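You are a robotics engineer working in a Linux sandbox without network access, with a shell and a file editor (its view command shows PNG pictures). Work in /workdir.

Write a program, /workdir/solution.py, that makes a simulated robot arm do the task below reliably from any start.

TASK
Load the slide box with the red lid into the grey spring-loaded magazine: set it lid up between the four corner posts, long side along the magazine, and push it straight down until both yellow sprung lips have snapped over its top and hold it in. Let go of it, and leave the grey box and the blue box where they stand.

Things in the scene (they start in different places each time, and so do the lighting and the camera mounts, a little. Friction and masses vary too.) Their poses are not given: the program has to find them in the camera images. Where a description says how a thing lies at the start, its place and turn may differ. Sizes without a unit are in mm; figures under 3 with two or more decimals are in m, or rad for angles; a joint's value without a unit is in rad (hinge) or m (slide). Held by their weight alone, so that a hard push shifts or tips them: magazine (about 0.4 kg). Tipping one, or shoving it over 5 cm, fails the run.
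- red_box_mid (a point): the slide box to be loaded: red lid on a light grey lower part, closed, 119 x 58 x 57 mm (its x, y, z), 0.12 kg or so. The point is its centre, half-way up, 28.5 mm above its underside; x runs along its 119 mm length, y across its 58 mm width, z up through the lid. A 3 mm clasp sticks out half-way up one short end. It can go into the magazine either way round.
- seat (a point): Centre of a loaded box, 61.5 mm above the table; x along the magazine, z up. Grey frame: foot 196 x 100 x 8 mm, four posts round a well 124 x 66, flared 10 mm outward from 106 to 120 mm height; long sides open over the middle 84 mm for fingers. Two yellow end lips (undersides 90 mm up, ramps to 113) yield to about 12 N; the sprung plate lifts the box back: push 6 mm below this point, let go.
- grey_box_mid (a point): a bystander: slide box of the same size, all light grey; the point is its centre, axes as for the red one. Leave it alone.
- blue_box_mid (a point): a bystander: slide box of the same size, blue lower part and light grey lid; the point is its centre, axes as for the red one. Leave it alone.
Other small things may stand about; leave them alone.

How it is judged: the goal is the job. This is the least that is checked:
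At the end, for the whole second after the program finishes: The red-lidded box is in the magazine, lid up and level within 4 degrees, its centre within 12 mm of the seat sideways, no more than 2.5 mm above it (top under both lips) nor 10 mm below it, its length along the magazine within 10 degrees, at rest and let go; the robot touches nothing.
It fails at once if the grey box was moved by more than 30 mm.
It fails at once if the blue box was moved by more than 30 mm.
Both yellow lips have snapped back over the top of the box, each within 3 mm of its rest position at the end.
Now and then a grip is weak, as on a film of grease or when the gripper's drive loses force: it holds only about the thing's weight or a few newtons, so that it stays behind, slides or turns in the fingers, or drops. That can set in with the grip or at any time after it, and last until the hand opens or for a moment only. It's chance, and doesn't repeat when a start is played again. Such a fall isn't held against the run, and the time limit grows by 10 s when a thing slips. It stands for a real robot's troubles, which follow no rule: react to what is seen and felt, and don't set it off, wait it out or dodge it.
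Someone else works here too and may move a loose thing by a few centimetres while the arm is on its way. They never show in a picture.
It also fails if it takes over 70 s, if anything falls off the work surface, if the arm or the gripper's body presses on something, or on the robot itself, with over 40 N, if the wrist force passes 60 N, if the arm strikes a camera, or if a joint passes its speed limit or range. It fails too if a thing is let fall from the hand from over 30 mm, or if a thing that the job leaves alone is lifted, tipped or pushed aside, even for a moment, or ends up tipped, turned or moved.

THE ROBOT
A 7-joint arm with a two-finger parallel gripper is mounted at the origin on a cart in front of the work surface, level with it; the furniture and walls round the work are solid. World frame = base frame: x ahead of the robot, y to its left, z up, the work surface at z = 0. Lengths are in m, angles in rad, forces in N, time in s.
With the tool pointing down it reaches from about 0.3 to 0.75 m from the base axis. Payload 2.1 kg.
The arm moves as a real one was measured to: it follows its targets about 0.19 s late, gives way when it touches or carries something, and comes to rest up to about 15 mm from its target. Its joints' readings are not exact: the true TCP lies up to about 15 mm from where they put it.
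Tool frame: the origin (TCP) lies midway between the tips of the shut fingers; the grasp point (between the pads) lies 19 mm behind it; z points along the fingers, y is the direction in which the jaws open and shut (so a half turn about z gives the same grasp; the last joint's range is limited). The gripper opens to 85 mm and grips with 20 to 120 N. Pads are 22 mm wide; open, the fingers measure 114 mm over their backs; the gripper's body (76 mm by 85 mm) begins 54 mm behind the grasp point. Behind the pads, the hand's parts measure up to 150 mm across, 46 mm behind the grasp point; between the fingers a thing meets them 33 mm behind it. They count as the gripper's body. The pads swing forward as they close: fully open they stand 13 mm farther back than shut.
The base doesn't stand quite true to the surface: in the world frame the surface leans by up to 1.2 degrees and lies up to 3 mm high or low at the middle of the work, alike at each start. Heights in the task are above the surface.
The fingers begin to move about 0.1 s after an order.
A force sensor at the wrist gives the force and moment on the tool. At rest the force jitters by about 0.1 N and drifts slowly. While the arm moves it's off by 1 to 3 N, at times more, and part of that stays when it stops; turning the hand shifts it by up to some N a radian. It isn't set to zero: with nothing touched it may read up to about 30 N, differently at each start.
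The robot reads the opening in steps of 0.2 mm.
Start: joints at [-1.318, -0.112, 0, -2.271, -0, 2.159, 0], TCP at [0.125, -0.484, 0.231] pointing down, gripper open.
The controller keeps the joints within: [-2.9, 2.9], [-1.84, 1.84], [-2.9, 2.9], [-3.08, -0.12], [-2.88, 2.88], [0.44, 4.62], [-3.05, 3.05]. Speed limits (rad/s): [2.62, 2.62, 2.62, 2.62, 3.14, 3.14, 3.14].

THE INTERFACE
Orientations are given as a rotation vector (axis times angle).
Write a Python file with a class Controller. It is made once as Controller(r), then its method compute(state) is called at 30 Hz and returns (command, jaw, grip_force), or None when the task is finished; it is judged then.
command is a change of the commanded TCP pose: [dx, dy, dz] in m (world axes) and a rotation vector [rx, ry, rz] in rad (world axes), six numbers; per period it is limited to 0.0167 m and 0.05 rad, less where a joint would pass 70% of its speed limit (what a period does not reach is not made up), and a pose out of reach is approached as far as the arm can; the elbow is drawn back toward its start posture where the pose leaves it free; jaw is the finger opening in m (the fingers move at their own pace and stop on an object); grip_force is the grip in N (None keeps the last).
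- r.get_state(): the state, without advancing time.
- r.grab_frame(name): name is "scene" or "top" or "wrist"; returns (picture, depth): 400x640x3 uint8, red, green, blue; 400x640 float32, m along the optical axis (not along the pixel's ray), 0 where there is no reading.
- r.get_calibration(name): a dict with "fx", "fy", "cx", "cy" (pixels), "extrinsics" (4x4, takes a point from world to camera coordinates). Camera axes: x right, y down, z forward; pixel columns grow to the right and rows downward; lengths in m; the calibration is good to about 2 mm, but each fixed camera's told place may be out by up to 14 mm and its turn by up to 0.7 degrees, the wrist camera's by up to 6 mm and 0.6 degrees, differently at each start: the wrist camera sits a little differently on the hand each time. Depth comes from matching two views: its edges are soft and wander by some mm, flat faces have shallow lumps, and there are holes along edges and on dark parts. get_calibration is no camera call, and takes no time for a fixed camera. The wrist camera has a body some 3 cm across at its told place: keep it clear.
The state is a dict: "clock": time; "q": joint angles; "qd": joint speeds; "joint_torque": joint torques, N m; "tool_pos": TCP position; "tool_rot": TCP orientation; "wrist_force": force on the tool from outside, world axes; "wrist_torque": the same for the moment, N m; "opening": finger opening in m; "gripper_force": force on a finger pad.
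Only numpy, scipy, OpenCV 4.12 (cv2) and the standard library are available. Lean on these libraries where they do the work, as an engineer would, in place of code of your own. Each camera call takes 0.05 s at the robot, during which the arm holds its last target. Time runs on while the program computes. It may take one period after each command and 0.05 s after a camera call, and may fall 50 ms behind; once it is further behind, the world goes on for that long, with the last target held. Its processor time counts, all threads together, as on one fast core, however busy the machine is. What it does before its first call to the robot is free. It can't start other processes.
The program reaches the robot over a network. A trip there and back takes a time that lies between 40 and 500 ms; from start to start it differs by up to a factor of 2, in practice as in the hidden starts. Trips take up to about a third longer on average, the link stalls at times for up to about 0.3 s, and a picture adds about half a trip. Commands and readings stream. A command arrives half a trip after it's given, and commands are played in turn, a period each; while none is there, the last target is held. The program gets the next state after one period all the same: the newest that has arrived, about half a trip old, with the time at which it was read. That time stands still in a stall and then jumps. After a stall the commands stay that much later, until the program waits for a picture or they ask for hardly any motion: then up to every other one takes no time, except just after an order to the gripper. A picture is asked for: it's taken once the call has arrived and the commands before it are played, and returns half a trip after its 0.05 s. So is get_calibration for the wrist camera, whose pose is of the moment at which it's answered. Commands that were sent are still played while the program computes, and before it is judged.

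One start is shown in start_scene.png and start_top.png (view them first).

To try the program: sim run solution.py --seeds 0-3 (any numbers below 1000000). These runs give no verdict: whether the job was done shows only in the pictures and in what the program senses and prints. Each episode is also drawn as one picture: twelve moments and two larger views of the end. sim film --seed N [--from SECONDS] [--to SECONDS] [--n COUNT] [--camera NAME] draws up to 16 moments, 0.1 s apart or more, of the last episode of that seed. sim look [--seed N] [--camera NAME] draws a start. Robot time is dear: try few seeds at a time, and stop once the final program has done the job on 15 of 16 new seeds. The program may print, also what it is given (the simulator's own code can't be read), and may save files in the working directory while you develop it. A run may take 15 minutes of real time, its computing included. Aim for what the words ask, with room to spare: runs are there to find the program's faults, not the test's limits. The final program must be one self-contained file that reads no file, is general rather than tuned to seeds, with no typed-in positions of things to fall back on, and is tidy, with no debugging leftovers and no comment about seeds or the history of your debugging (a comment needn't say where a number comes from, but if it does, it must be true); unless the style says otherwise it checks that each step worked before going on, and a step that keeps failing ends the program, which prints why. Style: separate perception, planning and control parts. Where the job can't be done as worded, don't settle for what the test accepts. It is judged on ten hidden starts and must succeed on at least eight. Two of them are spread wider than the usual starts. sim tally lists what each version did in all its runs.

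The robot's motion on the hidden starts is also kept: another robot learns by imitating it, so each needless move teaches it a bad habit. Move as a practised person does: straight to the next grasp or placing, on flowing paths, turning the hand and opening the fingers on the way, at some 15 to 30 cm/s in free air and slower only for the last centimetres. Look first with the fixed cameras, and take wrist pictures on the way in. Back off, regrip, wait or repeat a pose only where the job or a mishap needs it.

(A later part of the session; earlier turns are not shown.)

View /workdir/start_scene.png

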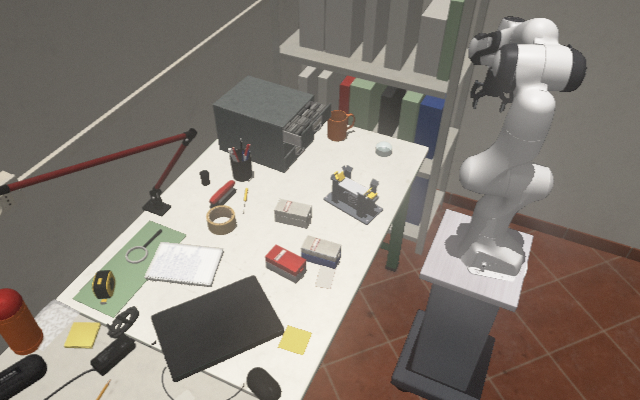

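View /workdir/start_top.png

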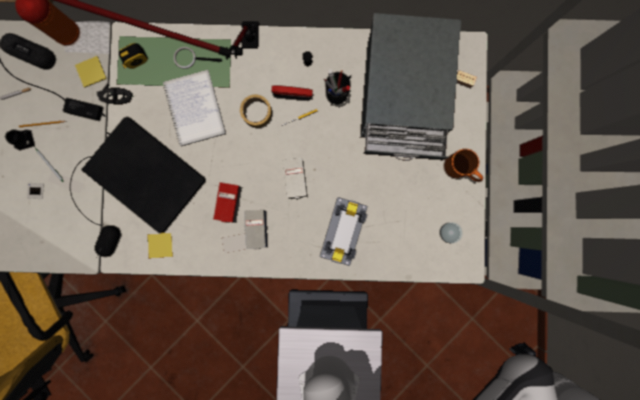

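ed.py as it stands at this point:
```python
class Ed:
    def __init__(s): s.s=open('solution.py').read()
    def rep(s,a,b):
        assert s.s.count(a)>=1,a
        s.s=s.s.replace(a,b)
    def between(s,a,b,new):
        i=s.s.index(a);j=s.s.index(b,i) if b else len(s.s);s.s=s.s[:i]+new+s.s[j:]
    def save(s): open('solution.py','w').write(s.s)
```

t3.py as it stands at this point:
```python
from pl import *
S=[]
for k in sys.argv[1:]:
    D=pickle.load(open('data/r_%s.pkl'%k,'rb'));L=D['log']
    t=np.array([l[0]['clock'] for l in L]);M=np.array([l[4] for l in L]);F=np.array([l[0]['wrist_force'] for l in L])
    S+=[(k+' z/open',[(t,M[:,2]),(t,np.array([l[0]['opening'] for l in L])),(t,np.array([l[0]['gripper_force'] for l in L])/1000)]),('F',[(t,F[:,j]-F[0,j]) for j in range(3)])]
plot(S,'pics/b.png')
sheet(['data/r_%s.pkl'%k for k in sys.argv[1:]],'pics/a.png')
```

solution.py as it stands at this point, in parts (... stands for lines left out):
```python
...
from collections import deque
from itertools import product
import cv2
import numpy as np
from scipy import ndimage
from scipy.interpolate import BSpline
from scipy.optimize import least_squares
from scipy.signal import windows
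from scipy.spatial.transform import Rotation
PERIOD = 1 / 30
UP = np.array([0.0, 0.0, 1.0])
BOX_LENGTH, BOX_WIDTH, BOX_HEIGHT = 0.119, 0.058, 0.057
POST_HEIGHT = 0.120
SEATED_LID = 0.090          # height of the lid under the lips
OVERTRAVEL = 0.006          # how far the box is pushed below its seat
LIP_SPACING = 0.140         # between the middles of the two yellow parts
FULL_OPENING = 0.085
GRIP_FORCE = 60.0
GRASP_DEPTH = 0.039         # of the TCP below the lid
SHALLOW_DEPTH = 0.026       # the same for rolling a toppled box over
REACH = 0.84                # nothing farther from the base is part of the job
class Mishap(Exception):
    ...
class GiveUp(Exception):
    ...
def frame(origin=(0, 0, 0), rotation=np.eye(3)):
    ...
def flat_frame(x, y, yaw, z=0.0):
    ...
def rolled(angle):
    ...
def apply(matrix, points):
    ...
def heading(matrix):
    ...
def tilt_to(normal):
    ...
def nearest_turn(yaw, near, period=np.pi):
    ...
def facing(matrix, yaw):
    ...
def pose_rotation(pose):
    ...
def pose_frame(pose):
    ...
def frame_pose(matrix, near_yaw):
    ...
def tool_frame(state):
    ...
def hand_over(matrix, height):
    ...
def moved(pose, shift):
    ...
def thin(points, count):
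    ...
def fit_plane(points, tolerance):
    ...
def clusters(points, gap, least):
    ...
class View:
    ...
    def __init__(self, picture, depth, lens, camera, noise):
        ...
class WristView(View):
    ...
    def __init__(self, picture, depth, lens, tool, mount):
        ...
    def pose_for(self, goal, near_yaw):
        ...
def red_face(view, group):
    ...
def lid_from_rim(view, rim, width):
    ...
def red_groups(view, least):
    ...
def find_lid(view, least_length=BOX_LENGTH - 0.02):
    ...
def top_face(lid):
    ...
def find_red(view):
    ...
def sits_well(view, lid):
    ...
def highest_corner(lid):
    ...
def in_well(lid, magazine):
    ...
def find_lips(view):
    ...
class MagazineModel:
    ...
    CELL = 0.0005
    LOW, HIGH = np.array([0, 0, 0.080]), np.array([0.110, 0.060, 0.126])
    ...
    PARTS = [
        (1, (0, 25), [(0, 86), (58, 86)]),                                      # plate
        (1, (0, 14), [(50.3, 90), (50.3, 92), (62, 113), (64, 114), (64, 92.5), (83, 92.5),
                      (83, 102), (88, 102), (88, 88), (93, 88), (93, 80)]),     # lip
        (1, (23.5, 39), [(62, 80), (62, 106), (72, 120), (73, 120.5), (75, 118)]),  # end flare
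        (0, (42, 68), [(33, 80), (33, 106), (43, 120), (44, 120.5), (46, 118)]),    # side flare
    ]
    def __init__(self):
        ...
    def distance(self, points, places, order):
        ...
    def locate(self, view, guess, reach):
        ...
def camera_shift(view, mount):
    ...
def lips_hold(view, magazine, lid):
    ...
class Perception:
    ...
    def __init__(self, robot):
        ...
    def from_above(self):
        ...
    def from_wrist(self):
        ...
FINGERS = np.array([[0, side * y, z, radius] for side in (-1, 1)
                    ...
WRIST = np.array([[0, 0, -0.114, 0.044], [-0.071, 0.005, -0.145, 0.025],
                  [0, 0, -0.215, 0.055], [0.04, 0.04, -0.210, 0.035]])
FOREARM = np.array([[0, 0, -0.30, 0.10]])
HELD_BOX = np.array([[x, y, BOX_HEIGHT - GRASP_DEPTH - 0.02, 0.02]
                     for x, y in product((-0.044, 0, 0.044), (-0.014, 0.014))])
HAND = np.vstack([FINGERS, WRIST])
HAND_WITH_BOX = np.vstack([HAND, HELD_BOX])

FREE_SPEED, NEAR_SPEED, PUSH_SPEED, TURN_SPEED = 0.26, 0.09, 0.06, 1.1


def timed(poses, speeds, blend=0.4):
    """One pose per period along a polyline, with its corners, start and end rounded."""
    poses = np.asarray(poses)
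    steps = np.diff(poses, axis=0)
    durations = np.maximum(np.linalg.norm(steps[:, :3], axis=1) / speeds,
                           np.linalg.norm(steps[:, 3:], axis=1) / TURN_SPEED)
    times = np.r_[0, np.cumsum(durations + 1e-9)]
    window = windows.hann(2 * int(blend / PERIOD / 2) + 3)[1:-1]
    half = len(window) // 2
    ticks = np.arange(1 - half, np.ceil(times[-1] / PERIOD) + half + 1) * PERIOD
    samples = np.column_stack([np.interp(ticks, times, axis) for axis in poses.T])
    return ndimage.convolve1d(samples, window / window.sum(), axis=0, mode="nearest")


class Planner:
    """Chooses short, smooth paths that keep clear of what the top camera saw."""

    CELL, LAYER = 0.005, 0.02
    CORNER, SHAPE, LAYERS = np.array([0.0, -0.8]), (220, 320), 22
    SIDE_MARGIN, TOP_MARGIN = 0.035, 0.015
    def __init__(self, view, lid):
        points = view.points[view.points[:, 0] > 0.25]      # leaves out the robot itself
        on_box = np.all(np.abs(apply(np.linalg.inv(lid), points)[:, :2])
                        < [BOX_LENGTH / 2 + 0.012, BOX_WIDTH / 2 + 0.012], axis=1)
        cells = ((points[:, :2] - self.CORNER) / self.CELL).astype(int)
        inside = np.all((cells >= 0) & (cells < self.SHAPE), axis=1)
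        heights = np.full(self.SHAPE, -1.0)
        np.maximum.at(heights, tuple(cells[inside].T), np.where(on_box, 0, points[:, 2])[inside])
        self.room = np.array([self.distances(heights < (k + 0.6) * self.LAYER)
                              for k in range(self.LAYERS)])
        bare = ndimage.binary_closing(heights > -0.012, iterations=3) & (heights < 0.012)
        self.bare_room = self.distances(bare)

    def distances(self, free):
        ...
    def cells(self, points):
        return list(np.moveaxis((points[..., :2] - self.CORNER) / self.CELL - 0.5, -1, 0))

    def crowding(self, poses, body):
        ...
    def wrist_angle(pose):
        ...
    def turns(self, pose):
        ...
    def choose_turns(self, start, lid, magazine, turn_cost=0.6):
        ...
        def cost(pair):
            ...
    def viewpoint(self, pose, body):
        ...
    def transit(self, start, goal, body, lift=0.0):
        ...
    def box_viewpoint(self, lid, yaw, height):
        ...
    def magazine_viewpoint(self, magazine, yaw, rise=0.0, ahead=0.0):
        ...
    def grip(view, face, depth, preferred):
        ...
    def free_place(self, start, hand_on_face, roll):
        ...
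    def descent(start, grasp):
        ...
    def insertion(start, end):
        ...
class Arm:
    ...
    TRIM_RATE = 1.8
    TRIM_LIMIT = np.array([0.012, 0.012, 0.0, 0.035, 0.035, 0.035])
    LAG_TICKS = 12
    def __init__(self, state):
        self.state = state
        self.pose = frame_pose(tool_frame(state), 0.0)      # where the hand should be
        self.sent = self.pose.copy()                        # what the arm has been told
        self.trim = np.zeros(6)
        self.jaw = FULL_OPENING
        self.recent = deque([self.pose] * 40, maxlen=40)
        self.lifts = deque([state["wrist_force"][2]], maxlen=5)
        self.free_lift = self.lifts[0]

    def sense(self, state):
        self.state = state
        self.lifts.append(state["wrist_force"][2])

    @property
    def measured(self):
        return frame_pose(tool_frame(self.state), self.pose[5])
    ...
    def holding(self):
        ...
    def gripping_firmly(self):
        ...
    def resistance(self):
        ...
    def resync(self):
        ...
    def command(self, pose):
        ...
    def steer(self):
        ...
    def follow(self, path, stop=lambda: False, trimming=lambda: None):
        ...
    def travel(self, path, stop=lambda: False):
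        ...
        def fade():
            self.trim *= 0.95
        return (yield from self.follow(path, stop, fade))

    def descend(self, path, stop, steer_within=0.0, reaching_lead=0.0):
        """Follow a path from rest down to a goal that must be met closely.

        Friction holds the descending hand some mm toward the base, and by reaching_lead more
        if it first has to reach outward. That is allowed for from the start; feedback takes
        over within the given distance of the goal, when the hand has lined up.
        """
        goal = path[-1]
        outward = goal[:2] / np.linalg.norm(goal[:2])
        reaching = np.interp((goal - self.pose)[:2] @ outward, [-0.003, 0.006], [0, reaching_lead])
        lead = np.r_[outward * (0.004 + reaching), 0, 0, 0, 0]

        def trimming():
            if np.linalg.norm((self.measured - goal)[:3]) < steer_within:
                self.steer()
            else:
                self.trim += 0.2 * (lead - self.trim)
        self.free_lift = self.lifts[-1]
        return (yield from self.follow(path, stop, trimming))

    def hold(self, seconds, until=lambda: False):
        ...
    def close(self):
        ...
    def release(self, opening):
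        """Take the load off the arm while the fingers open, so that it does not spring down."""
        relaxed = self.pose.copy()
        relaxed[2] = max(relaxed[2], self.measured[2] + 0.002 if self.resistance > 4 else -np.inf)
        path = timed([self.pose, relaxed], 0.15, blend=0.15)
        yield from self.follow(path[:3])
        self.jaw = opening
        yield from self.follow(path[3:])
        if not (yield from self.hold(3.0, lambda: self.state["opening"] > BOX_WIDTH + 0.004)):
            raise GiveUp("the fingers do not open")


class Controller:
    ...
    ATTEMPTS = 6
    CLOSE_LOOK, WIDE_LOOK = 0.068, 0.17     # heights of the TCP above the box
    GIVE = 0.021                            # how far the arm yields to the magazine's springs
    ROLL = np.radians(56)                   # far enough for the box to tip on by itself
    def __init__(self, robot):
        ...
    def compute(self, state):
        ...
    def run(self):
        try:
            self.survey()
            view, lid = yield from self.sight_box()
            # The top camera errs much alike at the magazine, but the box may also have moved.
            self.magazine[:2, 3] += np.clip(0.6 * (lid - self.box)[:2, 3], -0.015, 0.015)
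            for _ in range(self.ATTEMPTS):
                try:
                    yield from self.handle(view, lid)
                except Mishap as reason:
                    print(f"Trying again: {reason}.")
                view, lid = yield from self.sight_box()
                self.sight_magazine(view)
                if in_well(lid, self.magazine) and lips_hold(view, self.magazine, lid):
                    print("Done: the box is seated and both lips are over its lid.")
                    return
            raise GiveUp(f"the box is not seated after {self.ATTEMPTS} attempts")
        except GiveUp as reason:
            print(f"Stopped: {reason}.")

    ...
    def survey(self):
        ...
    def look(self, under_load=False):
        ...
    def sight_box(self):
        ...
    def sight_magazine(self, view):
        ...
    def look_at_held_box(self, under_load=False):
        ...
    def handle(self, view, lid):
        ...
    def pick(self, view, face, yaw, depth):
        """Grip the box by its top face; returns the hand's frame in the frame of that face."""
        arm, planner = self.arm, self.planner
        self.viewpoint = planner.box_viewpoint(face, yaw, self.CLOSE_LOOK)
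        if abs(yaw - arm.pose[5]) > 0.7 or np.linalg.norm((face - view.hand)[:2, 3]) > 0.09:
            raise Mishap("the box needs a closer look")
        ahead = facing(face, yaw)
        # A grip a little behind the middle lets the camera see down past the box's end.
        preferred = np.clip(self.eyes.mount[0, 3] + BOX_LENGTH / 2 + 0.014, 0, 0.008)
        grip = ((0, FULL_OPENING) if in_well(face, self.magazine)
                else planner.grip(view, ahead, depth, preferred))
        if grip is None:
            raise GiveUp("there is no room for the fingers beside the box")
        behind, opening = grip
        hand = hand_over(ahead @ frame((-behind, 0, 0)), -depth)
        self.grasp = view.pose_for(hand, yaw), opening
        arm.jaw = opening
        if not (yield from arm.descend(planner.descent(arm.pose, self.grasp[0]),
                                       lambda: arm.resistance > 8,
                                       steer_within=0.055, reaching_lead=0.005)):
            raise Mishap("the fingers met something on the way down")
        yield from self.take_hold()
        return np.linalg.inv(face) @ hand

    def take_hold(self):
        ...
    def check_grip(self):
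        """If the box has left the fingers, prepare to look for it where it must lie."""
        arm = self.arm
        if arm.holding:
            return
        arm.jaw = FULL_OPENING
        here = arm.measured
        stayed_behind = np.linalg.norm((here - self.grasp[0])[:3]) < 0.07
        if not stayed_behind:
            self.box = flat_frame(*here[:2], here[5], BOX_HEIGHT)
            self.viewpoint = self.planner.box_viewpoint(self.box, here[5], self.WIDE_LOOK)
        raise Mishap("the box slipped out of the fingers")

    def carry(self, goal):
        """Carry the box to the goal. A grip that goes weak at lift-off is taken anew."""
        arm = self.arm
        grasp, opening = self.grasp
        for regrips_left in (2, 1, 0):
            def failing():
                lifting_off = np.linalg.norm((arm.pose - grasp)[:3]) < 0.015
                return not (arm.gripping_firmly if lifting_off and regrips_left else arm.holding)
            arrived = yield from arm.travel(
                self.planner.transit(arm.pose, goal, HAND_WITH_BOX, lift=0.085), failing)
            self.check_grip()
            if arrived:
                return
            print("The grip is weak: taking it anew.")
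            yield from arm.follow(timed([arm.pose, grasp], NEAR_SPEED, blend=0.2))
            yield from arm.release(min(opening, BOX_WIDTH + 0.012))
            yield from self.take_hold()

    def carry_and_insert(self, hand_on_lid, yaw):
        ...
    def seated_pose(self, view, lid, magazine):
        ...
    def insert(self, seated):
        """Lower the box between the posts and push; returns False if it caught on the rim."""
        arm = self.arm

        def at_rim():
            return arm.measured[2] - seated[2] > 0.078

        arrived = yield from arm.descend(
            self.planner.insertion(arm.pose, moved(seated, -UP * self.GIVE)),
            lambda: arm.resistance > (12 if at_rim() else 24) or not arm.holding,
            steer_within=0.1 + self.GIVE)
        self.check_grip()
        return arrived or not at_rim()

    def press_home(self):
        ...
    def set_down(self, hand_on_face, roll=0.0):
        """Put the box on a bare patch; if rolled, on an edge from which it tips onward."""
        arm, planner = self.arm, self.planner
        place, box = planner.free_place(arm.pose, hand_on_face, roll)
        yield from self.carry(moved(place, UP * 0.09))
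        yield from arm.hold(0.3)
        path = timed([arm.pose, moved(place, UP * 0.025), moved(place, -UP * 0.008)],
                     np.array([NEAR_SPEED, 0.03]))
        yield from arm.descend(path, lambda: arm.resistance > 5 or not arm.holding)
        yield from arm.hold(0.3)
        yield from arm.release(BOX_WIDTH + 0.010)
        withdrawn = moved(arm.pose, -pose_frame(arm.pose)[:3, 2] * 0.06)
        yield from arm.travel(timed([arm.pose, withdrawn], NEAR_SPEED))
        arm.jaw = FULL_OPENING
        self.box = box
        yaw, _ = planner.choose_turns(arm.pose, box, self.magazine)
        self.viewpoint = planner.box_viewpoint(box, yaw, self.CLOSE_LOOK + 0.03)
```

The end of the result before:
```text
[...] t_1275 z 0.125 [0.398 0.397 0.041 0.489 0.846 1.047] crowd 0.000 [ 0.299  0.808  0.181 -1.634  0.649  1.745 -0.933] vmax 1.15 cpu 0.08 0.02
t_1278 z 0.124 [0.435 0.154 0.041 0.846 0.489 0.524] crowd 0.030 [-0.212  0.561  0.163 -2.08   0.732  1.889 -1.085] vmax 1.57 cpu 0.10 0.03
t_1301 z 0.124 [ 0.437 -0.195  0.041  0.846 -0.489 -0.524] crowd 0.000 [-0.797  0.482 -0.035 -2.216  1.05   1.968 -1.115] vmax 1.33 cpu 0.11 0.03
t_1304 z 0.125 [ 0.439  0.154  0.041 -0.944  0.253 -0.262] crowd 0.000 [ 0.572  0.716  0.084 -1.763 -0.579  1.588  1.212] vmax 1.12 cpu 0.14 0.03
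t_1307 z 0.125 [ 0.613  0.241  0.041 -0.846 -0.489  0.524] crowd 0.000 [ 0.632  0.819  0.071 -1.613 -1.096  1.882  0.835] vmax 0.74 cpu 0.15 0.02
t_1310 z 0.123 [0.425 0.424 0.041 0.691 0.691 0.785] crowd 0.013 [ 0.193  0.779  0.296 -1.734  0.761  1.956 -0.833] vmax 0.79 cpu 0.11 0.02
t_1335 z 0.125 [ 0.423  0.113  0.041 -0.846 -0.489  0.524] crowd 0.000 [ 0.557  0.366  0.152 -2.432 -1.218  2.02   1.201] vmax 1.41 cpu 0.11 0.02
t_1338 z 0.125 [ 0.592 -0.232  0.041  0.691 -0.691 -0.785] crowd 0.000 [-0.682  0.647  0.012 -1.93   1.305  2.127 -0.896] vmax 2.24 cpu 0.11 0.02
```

```bash
cd /workdir; python3 - <<'EOF'
from ed import Ed
e=Ed()
e.rep('''np.linalg.norm(steps[:, 3:], axis=1) / TURN_SPEED)''','''np.linalg.norm(steps[:, 3:] / TURN_SPEEDS, axis=1))''')
e.rep("FREE_SPEED, NEAR_SPEED, PUSH_SPEED, TURN_SPEED = 0.26, 0.09, 0.06, 1.1","FREE_SPEED, NEAR_SPEED, PUSH_SPEED = 0.26, 0.09, 0.06\nTURN_SPEEDS = np.array([0.55, 0.55, 1.1])       # of the two tilts and the yaw")
e.save()
EOF
cat > show.sh <<'E'
grep -v -e "drawn" -e "printed:" $1 | sed 's/(forces smoothed.*limit)//; s/cpu .*//' | cut -c1-200
E
(cat solution.py wrap.py inj_drop.py; echo "LO,HI=0.2,2.6") > dev_drop.py; sim run dev_drop.py --seeds 13-17 > o2.txt; sh show.sh o2.txt; tail -6 o2.txt
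```

```text
seed 13: ran (25.44 s, 0.51 s of it while the program computed)
  peaks : {'wrist_N': 11.02, 'joint_speed': 0.2}; upsets: ['red_box was moved 32 mm at 4.1 s']
      box t 5.6 [0.5445 0.238  0.057 ] n [-0.001  -0.0021  1.    ] top 0.0571 off [-0.0166 -0.0316]
      grasp err [ 0.0011  0.0001 -0.0012 -0.0054  0.0053 -0.0029] open 0.085
    INJECT drop at 8.3333 [ 0.5456  0.2273  0.0935 -0.019  -0.0043  0.8882]
    Trying again: the box slipped out of the fingers.
      box t 11.2 [0.5462 0.2425 0.057 ] n [ 0.0007 -0.001   1.    ] top 0.0570 off [-0.0168  0.0648]
      mag False [0. 0.]
      grasp err [ 0.0035  0.0028 -0.0013  0.003   0.0086 -0.0081] open 0.085
      held t 17.2 [-0.0018  0.     -0.0391] pitch -0.005
      mag True [0.0044 0.0003]
      bottom t 21.1 lid 0.0826 top 0.0829 F 8.6
      box t 23.9 [ 0.5605 -0.0577  0.0897] n [-0.0001 -0.0003  1.    ] top 0.0897 off [ 0.0028 -0.0011]
      mag True [ 0.0002 -0.0007]
    Done: the box is seated and both lips are over its lid.
    data/r_2401.pkl 
seed 14: ran (25.22 s, 0.42 s of it while the program computed)
  peaks : {'wrist_N': 13.22, 'joint_speed': 0.28}
      box t 5.4 [0.6803 0.1574 0.057 ] n [-0.0006  0.0003  1.    ] top 0.0570 off [ 0.0196 -0.0145]
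      grasp err [ 0.0019  0.0001 -0.0011 -0.0028  0.0061 -0.0042] open 0.085
    INJECT drop at 8.4333 [ 0.6627  0.1043  0.1507 -0.0233 -0.0108  0.8472]
    Trying again: the box slipped out of the fingers.
      box t 10.9 [0.6757 0.1135 0.0569] n [ 0.0005 -0.0012  1.    ] top 0.0570 off [0.0119 0.0635]
      mag True [ 0.0047 -0.0161]
      grasp err [ 0.0044  0.0013 -0.0016  0.0093  0.0071 -0.0091] open 0.085
      held t 16.9 [-0.0043 -0.0002 -0.0385] pitch 0.000
      mag True [-0.0049  0.0001]
      bottom t 21.3 lid 0.0816 top 0.0846 F 12.5
      box t 23.7 [ 0.6102 -0.0597  0.0895] n [0.0012 0.0004 1.    ] top 0.0896 off [0.0027 0.0031]
      mag True [-0.0004  0.0019]
    Done: the box is seated and both lips are over its lid.
    data/r_2400.pkl 
seed 15: ran (38.44 s, 0.45 s of it while the program computed)
  peaks : {'wrist_N': 12.75, 'joint_speed': 0.29}
      box t 5.1 [0.6856 0.18   0.0571] n [-0.0015  0.0005  1.    ] top 0.0572 off [ 0.0217 -0.0109]
      grasp err [ 0.0022  0.0009 -0.0009  0.0006  0.0034 -0.0023] open 0.085
    INJECT drop at 8.0083 [ 0.6446  0.1052  0.1268 -0.015  -0.0159  0.9039]
    Trying again: the box slipped out of the fingers.
      box t 10.5 [0.5687 0.1373 0.0293] n [-0.9974  0.0719 -0.    ] top 0.0583 off [-0.0629  0.0995]
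      mag False [0. 0.]
    Trying again: the box needs a closer look.
      box t 12.4 [0.5666 0.1427 0.0293] n [-0.9976  0.0699 -0.0011] top 0.0583 off [-0.0305  0.0074]
      mag False [0. 0.]
      grasp err [ 0.0015  0.0008 -0.0011  0.0035  0.0058  0.0031] open 0.085
    Trying again: the box had toppled and has been rolled over.
      box t 24.8 [0.4345 0.3932 0.057 ] n [-0.0012 -0.0004  1.    ] top 0.0571 off [ 0.0099 -0.0024]
      mag False [0. 0.]
      grasp err [ 0.0013  0.0021 -0.0006 -0.0001  0.0055  0.0014] open 0.085
      held t 30.9 [-0.0004 -0.0002 -0.0405] pitch -0.006
      mag True [-0.0047 -0.0113]
      bottom t 34.7 lid 0.0826 top 0.0828 F 11.5
      box t 36.9 [ 0.5022 -0.1968  0.0897] n [-0.0005  0.0011  1.    ] top 0.0898 off [0.0023 0.0005]
      mag True [-0.0016  0.0001]
    Done: the box is seated and both lips are over its lid.
    data/r_2402.pkl 
seed 16: ran (25.67 s, 0.45 s of it while the program computed)
  peaks : {'wrist_N': 11.88, 'joint_speed': 0.23}; upsets: ['red_box was moved 20 mm at 3.7 s']
      box t 5.2 [0.4481 0.2203 0.0569] n [0.001  0.0009 1.    ] top 0.0570 off [0.0488 0.004 ]
      grasp err [ 0.0017  0.0008  0.     -0.002   0.0076  0.0033] open 0.085
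    INJECT drop at 7.9833 [ 0.4451  0.2076  0.0985 -0.0104 -0.0069 -0.135 ]
    Trying again: the box slipped out of the fingers.
      box t 10.7 [0.4664 0.2289 0.0569] n [0.0005 0.0009 1.    ] top 0.0569 off [0.0067 0.0811]
      mag False [0. 0.]
    Trying again: the box needs a closer look.
      box t 12.5 [0.4657 0.233  0.057 ] n [-0.0008 -0.0018  1.    ] top 0.0571 off [-0.0007  0.0041]
      mag False [0. 0.]
      grasp err [ 0.0017  0.0011 -0.0003  0.0012  0.0085  0.0012] open 0.085
      held t 17.9 [-0.0042 -0.0002 -0.0386] pitch -0.008
      mag True [ 0.0006 -0.0022]
      bottom t 21.8 lid 0.0821 top 0.0823 F 10.5
      box t 24.1 [ 0.4382 -0.1842  0.0896] n [ 0.0002 -0.0004  1.    ] top 0.0896 off [ 0.0021 -0.0009]
      mag True [-0.0013  0.0007]
    Done: the box is seated and both lips are over its lid.
    data/r_2407.pkl 
seed 17: ran (37.59 s, 0.62 s of it while the program computed)
  peaks : {'wrist_N': 12.41, 'joint_speed': 0.24}
      box t 4.7 [0.5758 0.1214 0.057 ] n [ 0.0003 -0.      1.    ] top 0.0570 off [ 0.0295 -0.015 ]
      grasp err [ 0.0023  0.0007 -0.0004 -0.0027  0.0031 -0.0054] open 0.085
    INJECT drop at 8.2667 [ 0.5111 -0.096   0.1813 -0.0059 -0.0023 -0.1311]
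    Trying again: the box slipped out of the fingers.
      box t 10.5 [ 0.5369 -0.0515  0.0291] n [-0.3777  0.9259 -0.005 ] top 0.0583 off [0.0383 0.1134]
      mag True [ 0.0057 -0.0122]
    Trying again: the box needs a closer look.
      box t 12.3 [ 0.5402 -0.0488  0.0291] n [-0.3759  0.9266 -0.0095] top 0.0581 off [-0.0074  0.0291]
      mag False [0. 0.]
      grasp err [ 0.002   0.0003 -0.0006  0.0052  0.005   0.001 ] open 0.085
    Trying again: the box had toppled and has been rolled over.
      box t 24.9 [0.4494 0.136  0.057 ] n [ 0.0011 -0.0009  1.    ] top 0.0570 off [ 0.0044 -0.001 ]
      mag False [0. 0.]
      grasp err [0.0011 0.0008 0.     0.0009 0.0068 0.0014] open 0.085
      held t 30.1 [ 0.0041  0.0001 -0.0389] pitch -0.009
      mag True [-0.0004  0.0005]
      bottom t 33.9 lid 0.0826 top 0.0831 F 11.6
      box t 36.1 [ 0.4751 -0.2159  0.0896] n [ 0.0005 -0.0005  1.    ] top 0.0896 off [0.0024 0.001 ]
      mag True [-0.0008  0.001 ]
    Done: the box is seated and both lips are over its lid.
    data/r_2436.pkl 
5 run
seed 13 drawn, picture: /workdir/pics/film_66_13.png
seed 14 drawn, picture: /workdir/pics/film_66_14.png
seed 15 drawn, picture: /workdir/pics/film_66_15.png
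seed 16 drawn, picture: /workdir/pics/film_66_16.png
seed 17 drawn, picture: /workdir/pics/film_66_17.png
5 run
```

```bash
cd /workdir; sim film --seed 15 --from 14 --to 25 --n 16 --camera scene; python3 t3.py 2402 2436 2401
```

View /workdir/pics/b.png

View /workdir/pics/film_66_15.png

```text
picture: /workdir/pics/part_3_15.png
```

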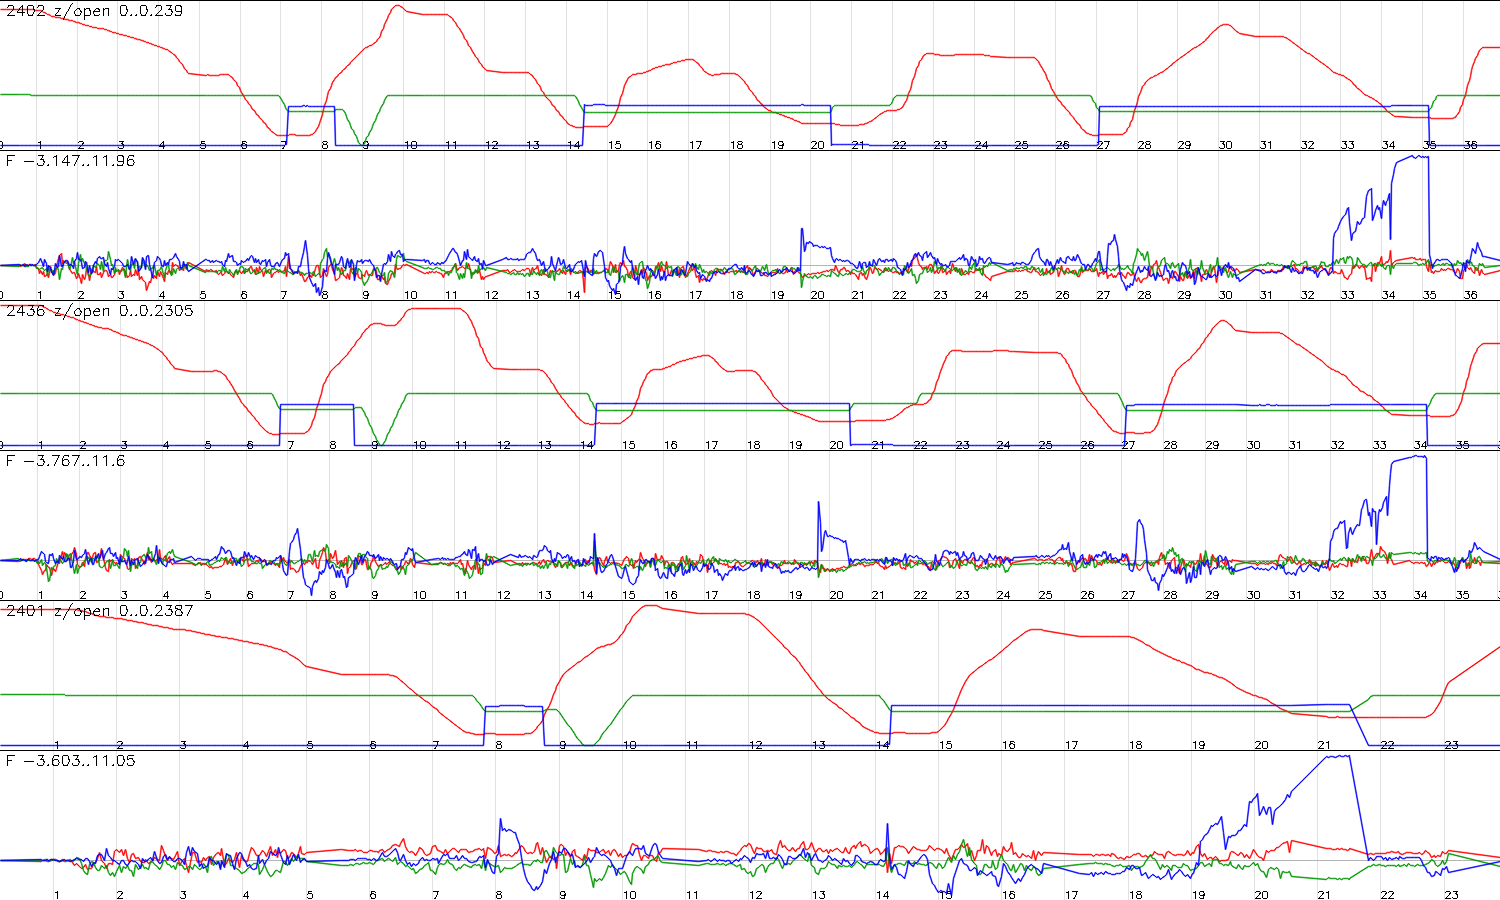

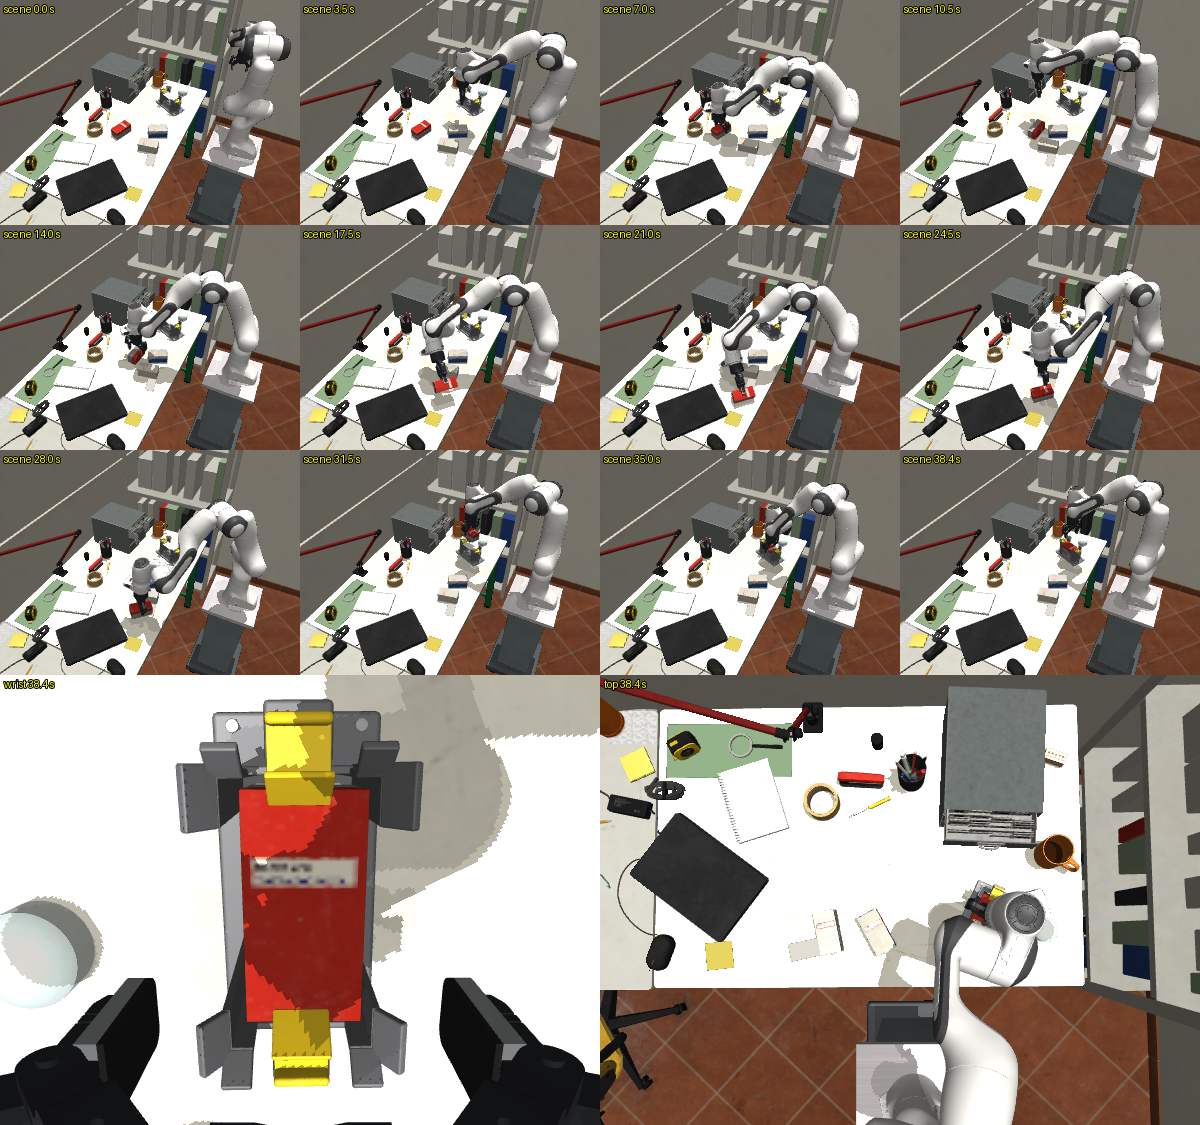

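```bash
cd /workdir; python3 - <<'EOF'
from ed import Ed
e=Ed()
e.rep("0.26, 0.09, 0.06\n","0.26, 0.09, 0.075\n")
e.rep('''        Friction holds the descending hand some mm toward the base, and by reaching_lead more
        if it first has to reach outward. That is allowed for from the start; feedback takes
        over within the given distance of the goal, when the hand has lined up.''','''        Friction holds the descending hand some mm toward the base (by reaching_lead more if it
        first has to reach outward) and a little to the left. That is allowed for from the
        start; feedback takes over within the given distance of the goal, once it has lined up.''')
e.rep("lead = np.r_[outward * (0.004 + reaching), 0, 0, 0, 0]","lead = np.r_[outward * (0.004 + reaching) + outward[::-1] * [0.001, -0.001], 0, 0, 0, 0]")
e.rep('''        relaxed[2] = max(relaxed[2], self.measured[2] + 0.002 if self.resistance > 4 else -np.inf)
''','''        if self.resistance > 4:
            relaxed[2] = max(relaxed[2], self.measured[2] + 0.002)
''')
e.rep('''        self.free_lift = self.lifts[0]
''','''        self.free_lift = self.lifts[0]
        self.last_held = self.pose                          # where the pads last felt the box
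''')
e.rep('''        self.lifts.append(state["wrist_force"][2])

''','''        self.lifts.append(state["wrist_force"][2])
        if self.holding and state["gripper_force"] > 1:
            self.last_held = self.measured

''')
e.rep("here = arm.measured\n","here = arm.last_held\n")
e.rep('''        yield from arm.descend(path, lambda: arm.resistance > 5 or not arm.holding)
''','''        yield from arm.descend(
            path, lambda: arm.resistance > (5 if arm.measured[2] < place[2] + 0.02 else 10))
''')
e.rep("SIDE_MARGIN, TOP_MARGIN = 0.035, 0.015","SIDE_MARGIN, TOP_MARGIN = 0.04, 0.02")
e.rep("lift=0.085","lift=0.095")
e.rep('''            # The top camera errs much alike at the magazine, but the box may also have moved.
            self.magazine[:2, 3] += np.clip(0.6 * (lid - self.box)[:2, 3], -0.015, 0.015)
''','''            # The top camera errs much alike everywhere, but the box may also have been moved.
            error = np.clip(0.6 * (lid - self.box)[:2, 3], -0.015, 0.015)
            self.magazine[:2, 3] += error
            self.planner.corner += error
''')
e.rep("    CORNER, SHAPE, LAYERS = np.array([0.0, -0.8]), (220, 320), 22","    SHAPE, LAYERS = (220, 320), 22")
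e.rep("self.CORNER","self.corner")
e.rep("        points = view.points[view.points[:, 0] > 0.25]      #","        self.corner = np.array([0.0, -0.8])                 # of the map\n        points = view.points[view.points[:, 0] > 0.25]      #")
e.save()
EOF
cat > inj.py <<'E'

# ---- fault injection for development
_C1 = Controller
class Controller(_C1):
    used = False; n = 0
    def pick(s, view, face, yaw, depth):
        if not s.used and FAULT in ('side', 'back', 'fore', 'tilt'):
            s.used = True; f = facing(face, yaw)
            face = f @ {'side': frame((0, .02, 0)), 'back': frame((-.022, 0, 0)), 'fore': frame((.032, 0, 0)), 'tilt': frame(UP*-.02) @ frame(rotation=Rotation.from_euler('y', .3).as_matrix()) @ frame(UP*.024)}[FAULT]
            s.planner.grip = lambda v, f, d, p: (p, .085)
            try: return (yield from super().pick(view, face, yaw, depth))
            finally: del s.planner.grip
        if not s.used and FAULT.startswith('mag'):
            s.used = True; s.magazine = facing(s.magazine, 0) @ flat_frame(*{'mag+': (.045, .02, .12), 'mag-': (-.05, -.02, -.12)}[FAULT])
        return (yield from super().pick(view, face, yaw, depth))
    def seated_pose(s, view, lid, magazine):
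        g = super().seated_pose(view, lid, magazine)
        if not s.used and FAULT == 'rim': s.used = True; g = moved(g, pose_frame(g)[:3, 0] * .018)
        if not s.used and FAULT == 'short': g = moved(g, UP * .035)
        return g
    def press_home(s):
        if not s.used and FAULT == 'short': s.used = True; yield from s.arm.hold(.5); return
        yield from super().press_home()
    def compute(s, st):
        if FAULT == 'weak' and not s.used and st['gripper_force'] > 30:
            s.n += 1
            if s.n > 6: st = dict(st, gripper_force=15.)
            if s.arm.jaw > 0: s.used = True
        c = super().compute(st)
        g = getattr(s, 'goal', None)
        if c is not None and g is not None and FAULT in ('slide', 'fall') and s.arm.pose[2] - g[2] < {'slide': .02, 'fall': .12}[FAULT]:
            s.n += 1
            if s.n < (7 if FAULT == 'fall' else 14): c = (c[0], .0595, c[2])
        return c
E
i=40; for f in side back fore tilt mag+ mag- rim short weak slide fall; do (cat solution.py wrap.py inj.py; echo "FAULT='$f'") > dev_$f.py; sim run dev_$f.py --seeds $i > o_$f.txt; echo "== $f"; sh show.sh o_$f.txt; i=$((i+1)); done
```

```text
== side
seed 40: ran (23.63 s, 0.37 s of it while the program computed)
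  peaks : {'wrist_N': 26.66, 'joint_speed': 0.22}
      box t 5.3 [0.6148 0.2781 0.057 ] n [0.0001 0.0018 1.    ] top 0.0571 off [0.0355 0.0068]
    Trying again: the fingers did not get a firm grip.
      box t 10.9 [0.6204 0.2726 0.057 ] n [-0.0002 -0.0002  1.    ] top 0.0571 off [ 0.0056 -0.0055]
      mag False [0. 0.]
      grasp err [ 0.0015  0.0007 -0.0007 -0.0043  0.0017 -0.0018] open 0.085
      held t 16.4 [-0.001   0.0001 -0.0405] pitch -0.004
      mag True [ 0.0092 -0.002 ]
      bottom t 19.9 lid 0.0817 top 0.0821 F 10.0
      box t 22.1 [ 0.5102 -0.1459  0.0897] n [-0.0003  0.0007  1.    ] top 0.0898 off [0.004 0.001]
      mag True [0.0004 0.0009]
    Done: the box is seated and both lips are over its lid.
    data/r_2544.pkl 
1 run
== back
seed 41: ran (29.92 s, 0.43 s of it while the program computed)
  peaks : {'wrist_N': 11.72, 'joint_speed': 0.23}; upsets: ['red_box was moved 15 mm at 3.6 s']
      box t 5.1 [0.6208 0.1338 0.057 ] n [ 0.0007 -0.0021  1.    ] top 0.0572 off [ 0.028  -0.0225]
      grasp err [ 0.0019 -0.0005 -0.0014 -0.0061  0.006  -0.0009] open 0.085
      held t 10.0 [ 0.0256 -0.0004 -0.0403] pitch -0.012
    Trying again: the box could not be lined up with this grip and has been set down.
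      box t 17.7 [0.5123 0.1088 0.057 ] n [-0.0002 -0.      1.    ] top 0.0570 off [ 0.0065 -0.0021]
      mag False [0. 0.]
      grasp err [ 0.0018  0.0009 -0.0005  0.0038  0.008  -0.0074] open 0.085
      held t 22.5 [ 0.0026 -0.0001 -0.0401] pitch -0.010
      mag True [0.0061 0.0012]
      bottom t 26.1 lid 0.0817 top 0.0822 F 8.8
      box t 28.4 [ 0.5226 -0.0687  0.0896] n [-0.0009  0.0005  1.    ] top 0.0897 off [ 0.003  -0.0001]
      mag True [-0.0009 -0.0004]
    Done: the box is seated and both lips are over its lid.
    data/r_2569.pkl 
1 run
== fore
seed 42: ran (31.89 s, 0.44 s of it while the program computed)
  peaks : {'wrist_N': 12.15, 'joint_speed': 0.26}
      box t 5.7 [0.4136 0.3711 0.0569] n [ 0.0007 -0.0016  1.    ] top 0.0570 off [0.0119 0.0046]
      grasp err [ 0.0012  0.0004 -0.001  -0.0064  0.0052 -0.005 ] open 0.085
    held: None
    Trying again: the box could not be lined up with this grip and has been set down.
      box t 19.6 [ 0.4106 -0.08    0.057 ] n [-0.001   0.0005  1.    ] top 0.0571 off [-0.0327 -0.0166]
      mag False [0. 0.]
      grasp err [ 0.0003  0.0012  0.      0.0038  0.0088 -0.0025] open 0.085
      held t 24.4 [-0.0003 -0.0001 -0.0393] pitch -0.010
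      mag True [-0.0052 -0.0073]
      bottom t 28.0 lid 0.0819 top 0.0824 F 8.6
      box t 30.4 [ 0.4303 -0.239   0.0897] n [ 0.0011 -0.001   1.    ] top 0.0898 off [0.0031 0.0005]
      mag True [-0.0009  0.0015]
    Done: the box is seated and both lips are over its lid.
    data/r_2595.pkl 
1 run
== tilt
seed 43: ran (33.03 s, 0.39 s of it while the program computed)
  peaks : {'wrist_N': 11.5, 'joint_speed': 0.3}
      box t 5.5 [0.5777 0.2417 0.057 ] n [0.0012 0.     1.    ] top 0.0571 off [ 0.0181 -0.0078]
      grasp err [ 0.0048  0.0012 -0.0015 -0.0051  0.0108 -0.0016] open 0.085
      held t 11.3 [-0.0027  0.     -0.033 ] pitch -0.296
    Trying again: the box could not be lined up with this grip and has been set down.
      box t 19.9 [0.4295 0.1526 0.0568] n [-0.0003  0.0033  1.    ] top 0.0570 off [0.0019 0.0004]
      mag False [0. 0.]
      grasp err [ 0.      0.0011 -0.0004  0.0009  0.0098 -0.0098] open 0.085
      held t 25.3 [ 0.0044 -0.     -0.0385] pitch -0.008
      mag True [-0.0036 -0.0102]
      bottom t 29.0 lid 0.0817 top 0.0823 F 8.9
      box t 31.5 [ 0.4838 -0.1814  0.0895] n [0.0002 0.0002 1.    ] top 0.0895 off [0.0028 0.0003]
      mag True [-0.0019  0.0006]
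    Done: the box is seated and both lips are over its lid.
    data/r_2620.pkl 
1 run
== mag+
seed 44: ran (21.72 s, 0.47 s of it while the program computed)
  peaks : {'wrist_N': 12.79, 'joint_speed': 0.35}
      box t 4.9 [ 0.7184 -0.0095  0.0569] n [-0.0003  0.0014  1.    ] top 0.0569 off [ 0.0109 -0.0195]
      grasp err [ 0.0043 -0.0001 -0.0015 -0.0019  0.0031 -0.009 ] open 0.085
      held t 10.5 [-0.0055  0.     -0.0399] pitch -0.001
      mag False [0. 0.]
      held t 12.3 [-0.0055 -0.     -0.0399] pitch -0.000
      mag False [0. 0.]
      held t 13.9 [-0.0055 -0.0001 -0.0399] pitch 0.000
      mag True [-0.0421 -0.0364]
      bottom t 17.9 lid 0.0809 top 0.0814 F 10.8
      box t 20.2 [ 0.4387 -0.1276  0.0895] n [ 0.0002 -0.0013  1.    ] top 0.0895 off [0.0032 0.0009]
      mag True [-0.0012  0.0015]
    Done: the box is seated and both lips are over its lid.
    data/r_2645.pkl 
1 run
== mag-
seed 45: ran (19.15 s, 0.27 s of it while the program computed)
  peaks : {'wrist_N': 12.11, 'joint_speed': 0.26}
      box t 4.8 [0.4383 0.166  0.0568] n [0.0008 0.0012 1.    ] top 0.0569 off [0.0037 0.0147]
      grasp err [0.0024 0.0008 0.0004 0.0009 0.0083 0.0023] open 0.085
      held t 9.8 [-0.0032 -0.0002 -0.0372] pitch -0.009
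      mag False [0. 0.]
      held t 11.4 [-0.0031 -0.0001 -0.0373] pitch -0.009
      mag True [0.0324 0.0289]
      bottom t 15.3 lid 0.0806 top 0.0810 F 8.0
      box t 17.6 [ 0.4375 -0.077   0.0893] n [0.0014 0.0014 1.    ] top 0.0894 off [0.0048 0.0021]
      mag True [0.0004 0.0025]
    Done: the box is seated and both lips are over its lid.
    data/r_2670.pkl 
1 run
== rim
seed 46: ran (20.67 s, 0.39 s of it while the program computed)
  peaks : {'wrist_N': 28.59, 'joint_speed': 0.21}
      box t 4.6 [0.571  0.0871 0.057 ] n [-0.0028  0.001   1.    ] top 0.0571 off [0.0087 0.0042]
      grasp err [ 0.0017  0.0003 -0.001   0.0021  0.0066  0.0025] open 0.085
      held t 9.6 [ 0.0051 -0.     -0.0393] pitch -0.006
      mag True [-0.0072 -0.0066]
    The box caught on the magazine's rim: lining it up again.
      held t 13.1 [ 0.0041 -0.     -0.0404] pitch -0.105
      mag True [-0.0009  0.0019]
      bottom t 16.7 lid 0.0823 top 0.0827 F 11.4
      box t 19.2 [ 0.4384 -0.2487  0.0897] n [ 0.0013 -0.0005  1.    ] top 0.0898 off [0.0032 0.0004]
      mag True [ 0.0005 -0.0002]
    Done: the box is seated and both lips are over its lid.
    data/r_2697.pkl 
1 run
== short
seed 47: ran (24.57 s, 0.34 s of it while the program computed)
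  peaks : {'wrist_N': 13.06, 'joint_speed': 0.24}
      box t 5.4 [0.3853 0.2392 0.0568] n [ 0.0024 -0.0006  1.    ] top 0.0569 off [ 0.0006 -0.0087]
      grasp err [-0.0004 -0.0002 -0.0003 -0.0004  0.0119  0.0027] open 0.085
      held t 10.8 [ 0.0044 -0.0001 -0.0377] pitch -0.006
      mag True [ 0.0011 -0.0131]
      box t 16.1 [ 0.6015 -0.0102  0.1145] n [-0.0151  0.0059  0.9999] top 0.1155 off [-0.001   0.0014]
      mag True [-0.0022 -0.    ]
      grasp err [ 0.0043 -0.0013 -0.002   0.0022  0.0099  0.0019] open 0.085
      bottom t 18.9 lid 0.1137 top 0.1142 F 3.0
      bottom t 20.6 lid 0.0814 top 0.0816 F 6.4
      box t 23.0 [ 0.6038 -0.0093  0.0894] n [ 0.0004 -0.0002  1.    ] top 0.0894 off [0.0035 0.0023]
      mag True [0.0001 0.0005]
    Done: the box is seated and both lips are over its lid.
    data/r_2722.pkl 
1 run
== weak
seed 48: ran (20.56 s, 0.28 s of it while the program computed)
  peaks : {'wrist_N': 12.19, 'joint_speed': 0.23}; upsets: ['red_box was moved 16 mm at 4.1 s']
      box t 5.7 [0.5447 0.295  0.057 ] n [0.0001 0.0003 1.    ] top 0.0570 off [0.0129 0.0172]
      grasp err [ 0.0031 -0.0011 -0.0002 -0.0103  0.0005 -0.0015] open 0.085
    The grip is weak: taking it anew.
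      grasp err [ 0.0042 -0.0014 -0.0005 -0.0153  0.0001 -0.0004] open 0.085
      held t 12.9 [ 0.0033  0.0002 -0.04  ] pitch 0.009
      mag True [-0.0089 -0.0107]
      bottom t 16.6 lid 0.0811 top 0.0818 F 7.3
      box t 19.0 [ 0.4827 -0.0877  0.0897] n [-0.001   0.0007  1.    ] top 0.0897 off [0.004  0.0013]
      mag True [-0.0004  0.0007]
    Done: the box is seated and both lips are over its lid.
    data/r_2748.pkl 
1 run
== slide
seed 49: stopped at 17.63 s: the arm or the gripper's body pressed on something with over 40 N (gripper body on red_box_c5) (17.63 s, 0.28 s of it while the program computed)
  peaks : {'wrist_N': 7.66, 'joint_speed': 0.25}; upsets: ['red_box was moved 26 mm at 3.9 s']
      box t 4.9 [0.6168 0.1626 0.0571] n [ 0.0001 -0.0013  1.    ] top 0.0572 off [0.0153 0.0229]
      grasp err [ 0.0023 -0.0006 -0.0009 -0.0046  0.0038 -0.002 ] open 0.085
    Trying again: the box slipped out of the fingers.
      box t 9.8 [0.6333 0.1599 0.0571] n [-0.0005 -0.0005  1.    ] top 0.0572 off [ 0.0165 -0.0028]
      mag False [0. 0.]
      grasp err [ 0.0019  0.0018 -0.0006  0.0065  0.0058 -0.0072] open 0.085
      held t 14.5 [ 0.0014  0.     -0.0389] pitch 0.003
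      mag True [ 0.0002 -0.0242]
1 run
== fall
seed 50: ran (24.22 s, 0.52 s of it while the program computed)
  peaks : {'wrist_N': 12.37, 'joint_speed': 0.29}
      box t 4.4 [ 0.6456 -0.0414  0.0571] n [-0.001  -0.0003  1.    ] top 0.0571 off [0.0258 0.0072]
      grasp err [ 0.005  -0.     -0.0011  0.0026  0.0043  0.0053] open 0.085
      held t 9.7 [ 0.0014 -0.0001 -0.0397] pitch -0.005
      mag True [ 0.0072 -0.005 ]
    Trying again: the box slipped out of the fingers.
      box t 12.7 [ 0.4648 -0.096   0.1552] n [0.2208 0.1138 0.9687] top 0.1700 off [-0.0145  0.0261]
      mag True [-0.0168  0.0272]
      grasp err [ 0.0012 -0.0002 -0.0004  0.0041  0.0096 -0.0007] open 0.085
      held t 17.0 [ 0.0019 -0.0001 -0.0384] pitch -0.009
      mag True [0.0006 0.0014]
      bottom t 20.4 lid 0.0817 top 0.0822 F 10.9
      box t 22.7 [ 0.4666 -0.1     0.0896] n [ 0.0009 -0.0007  1.    ] top 0.0897 off [ 0.0034 -0.0001]
      mag True [-0.0002  0.0011]
    Done: the box is seated and both lips are over its lid.
    data/r_2810.pkl 
1 run
```

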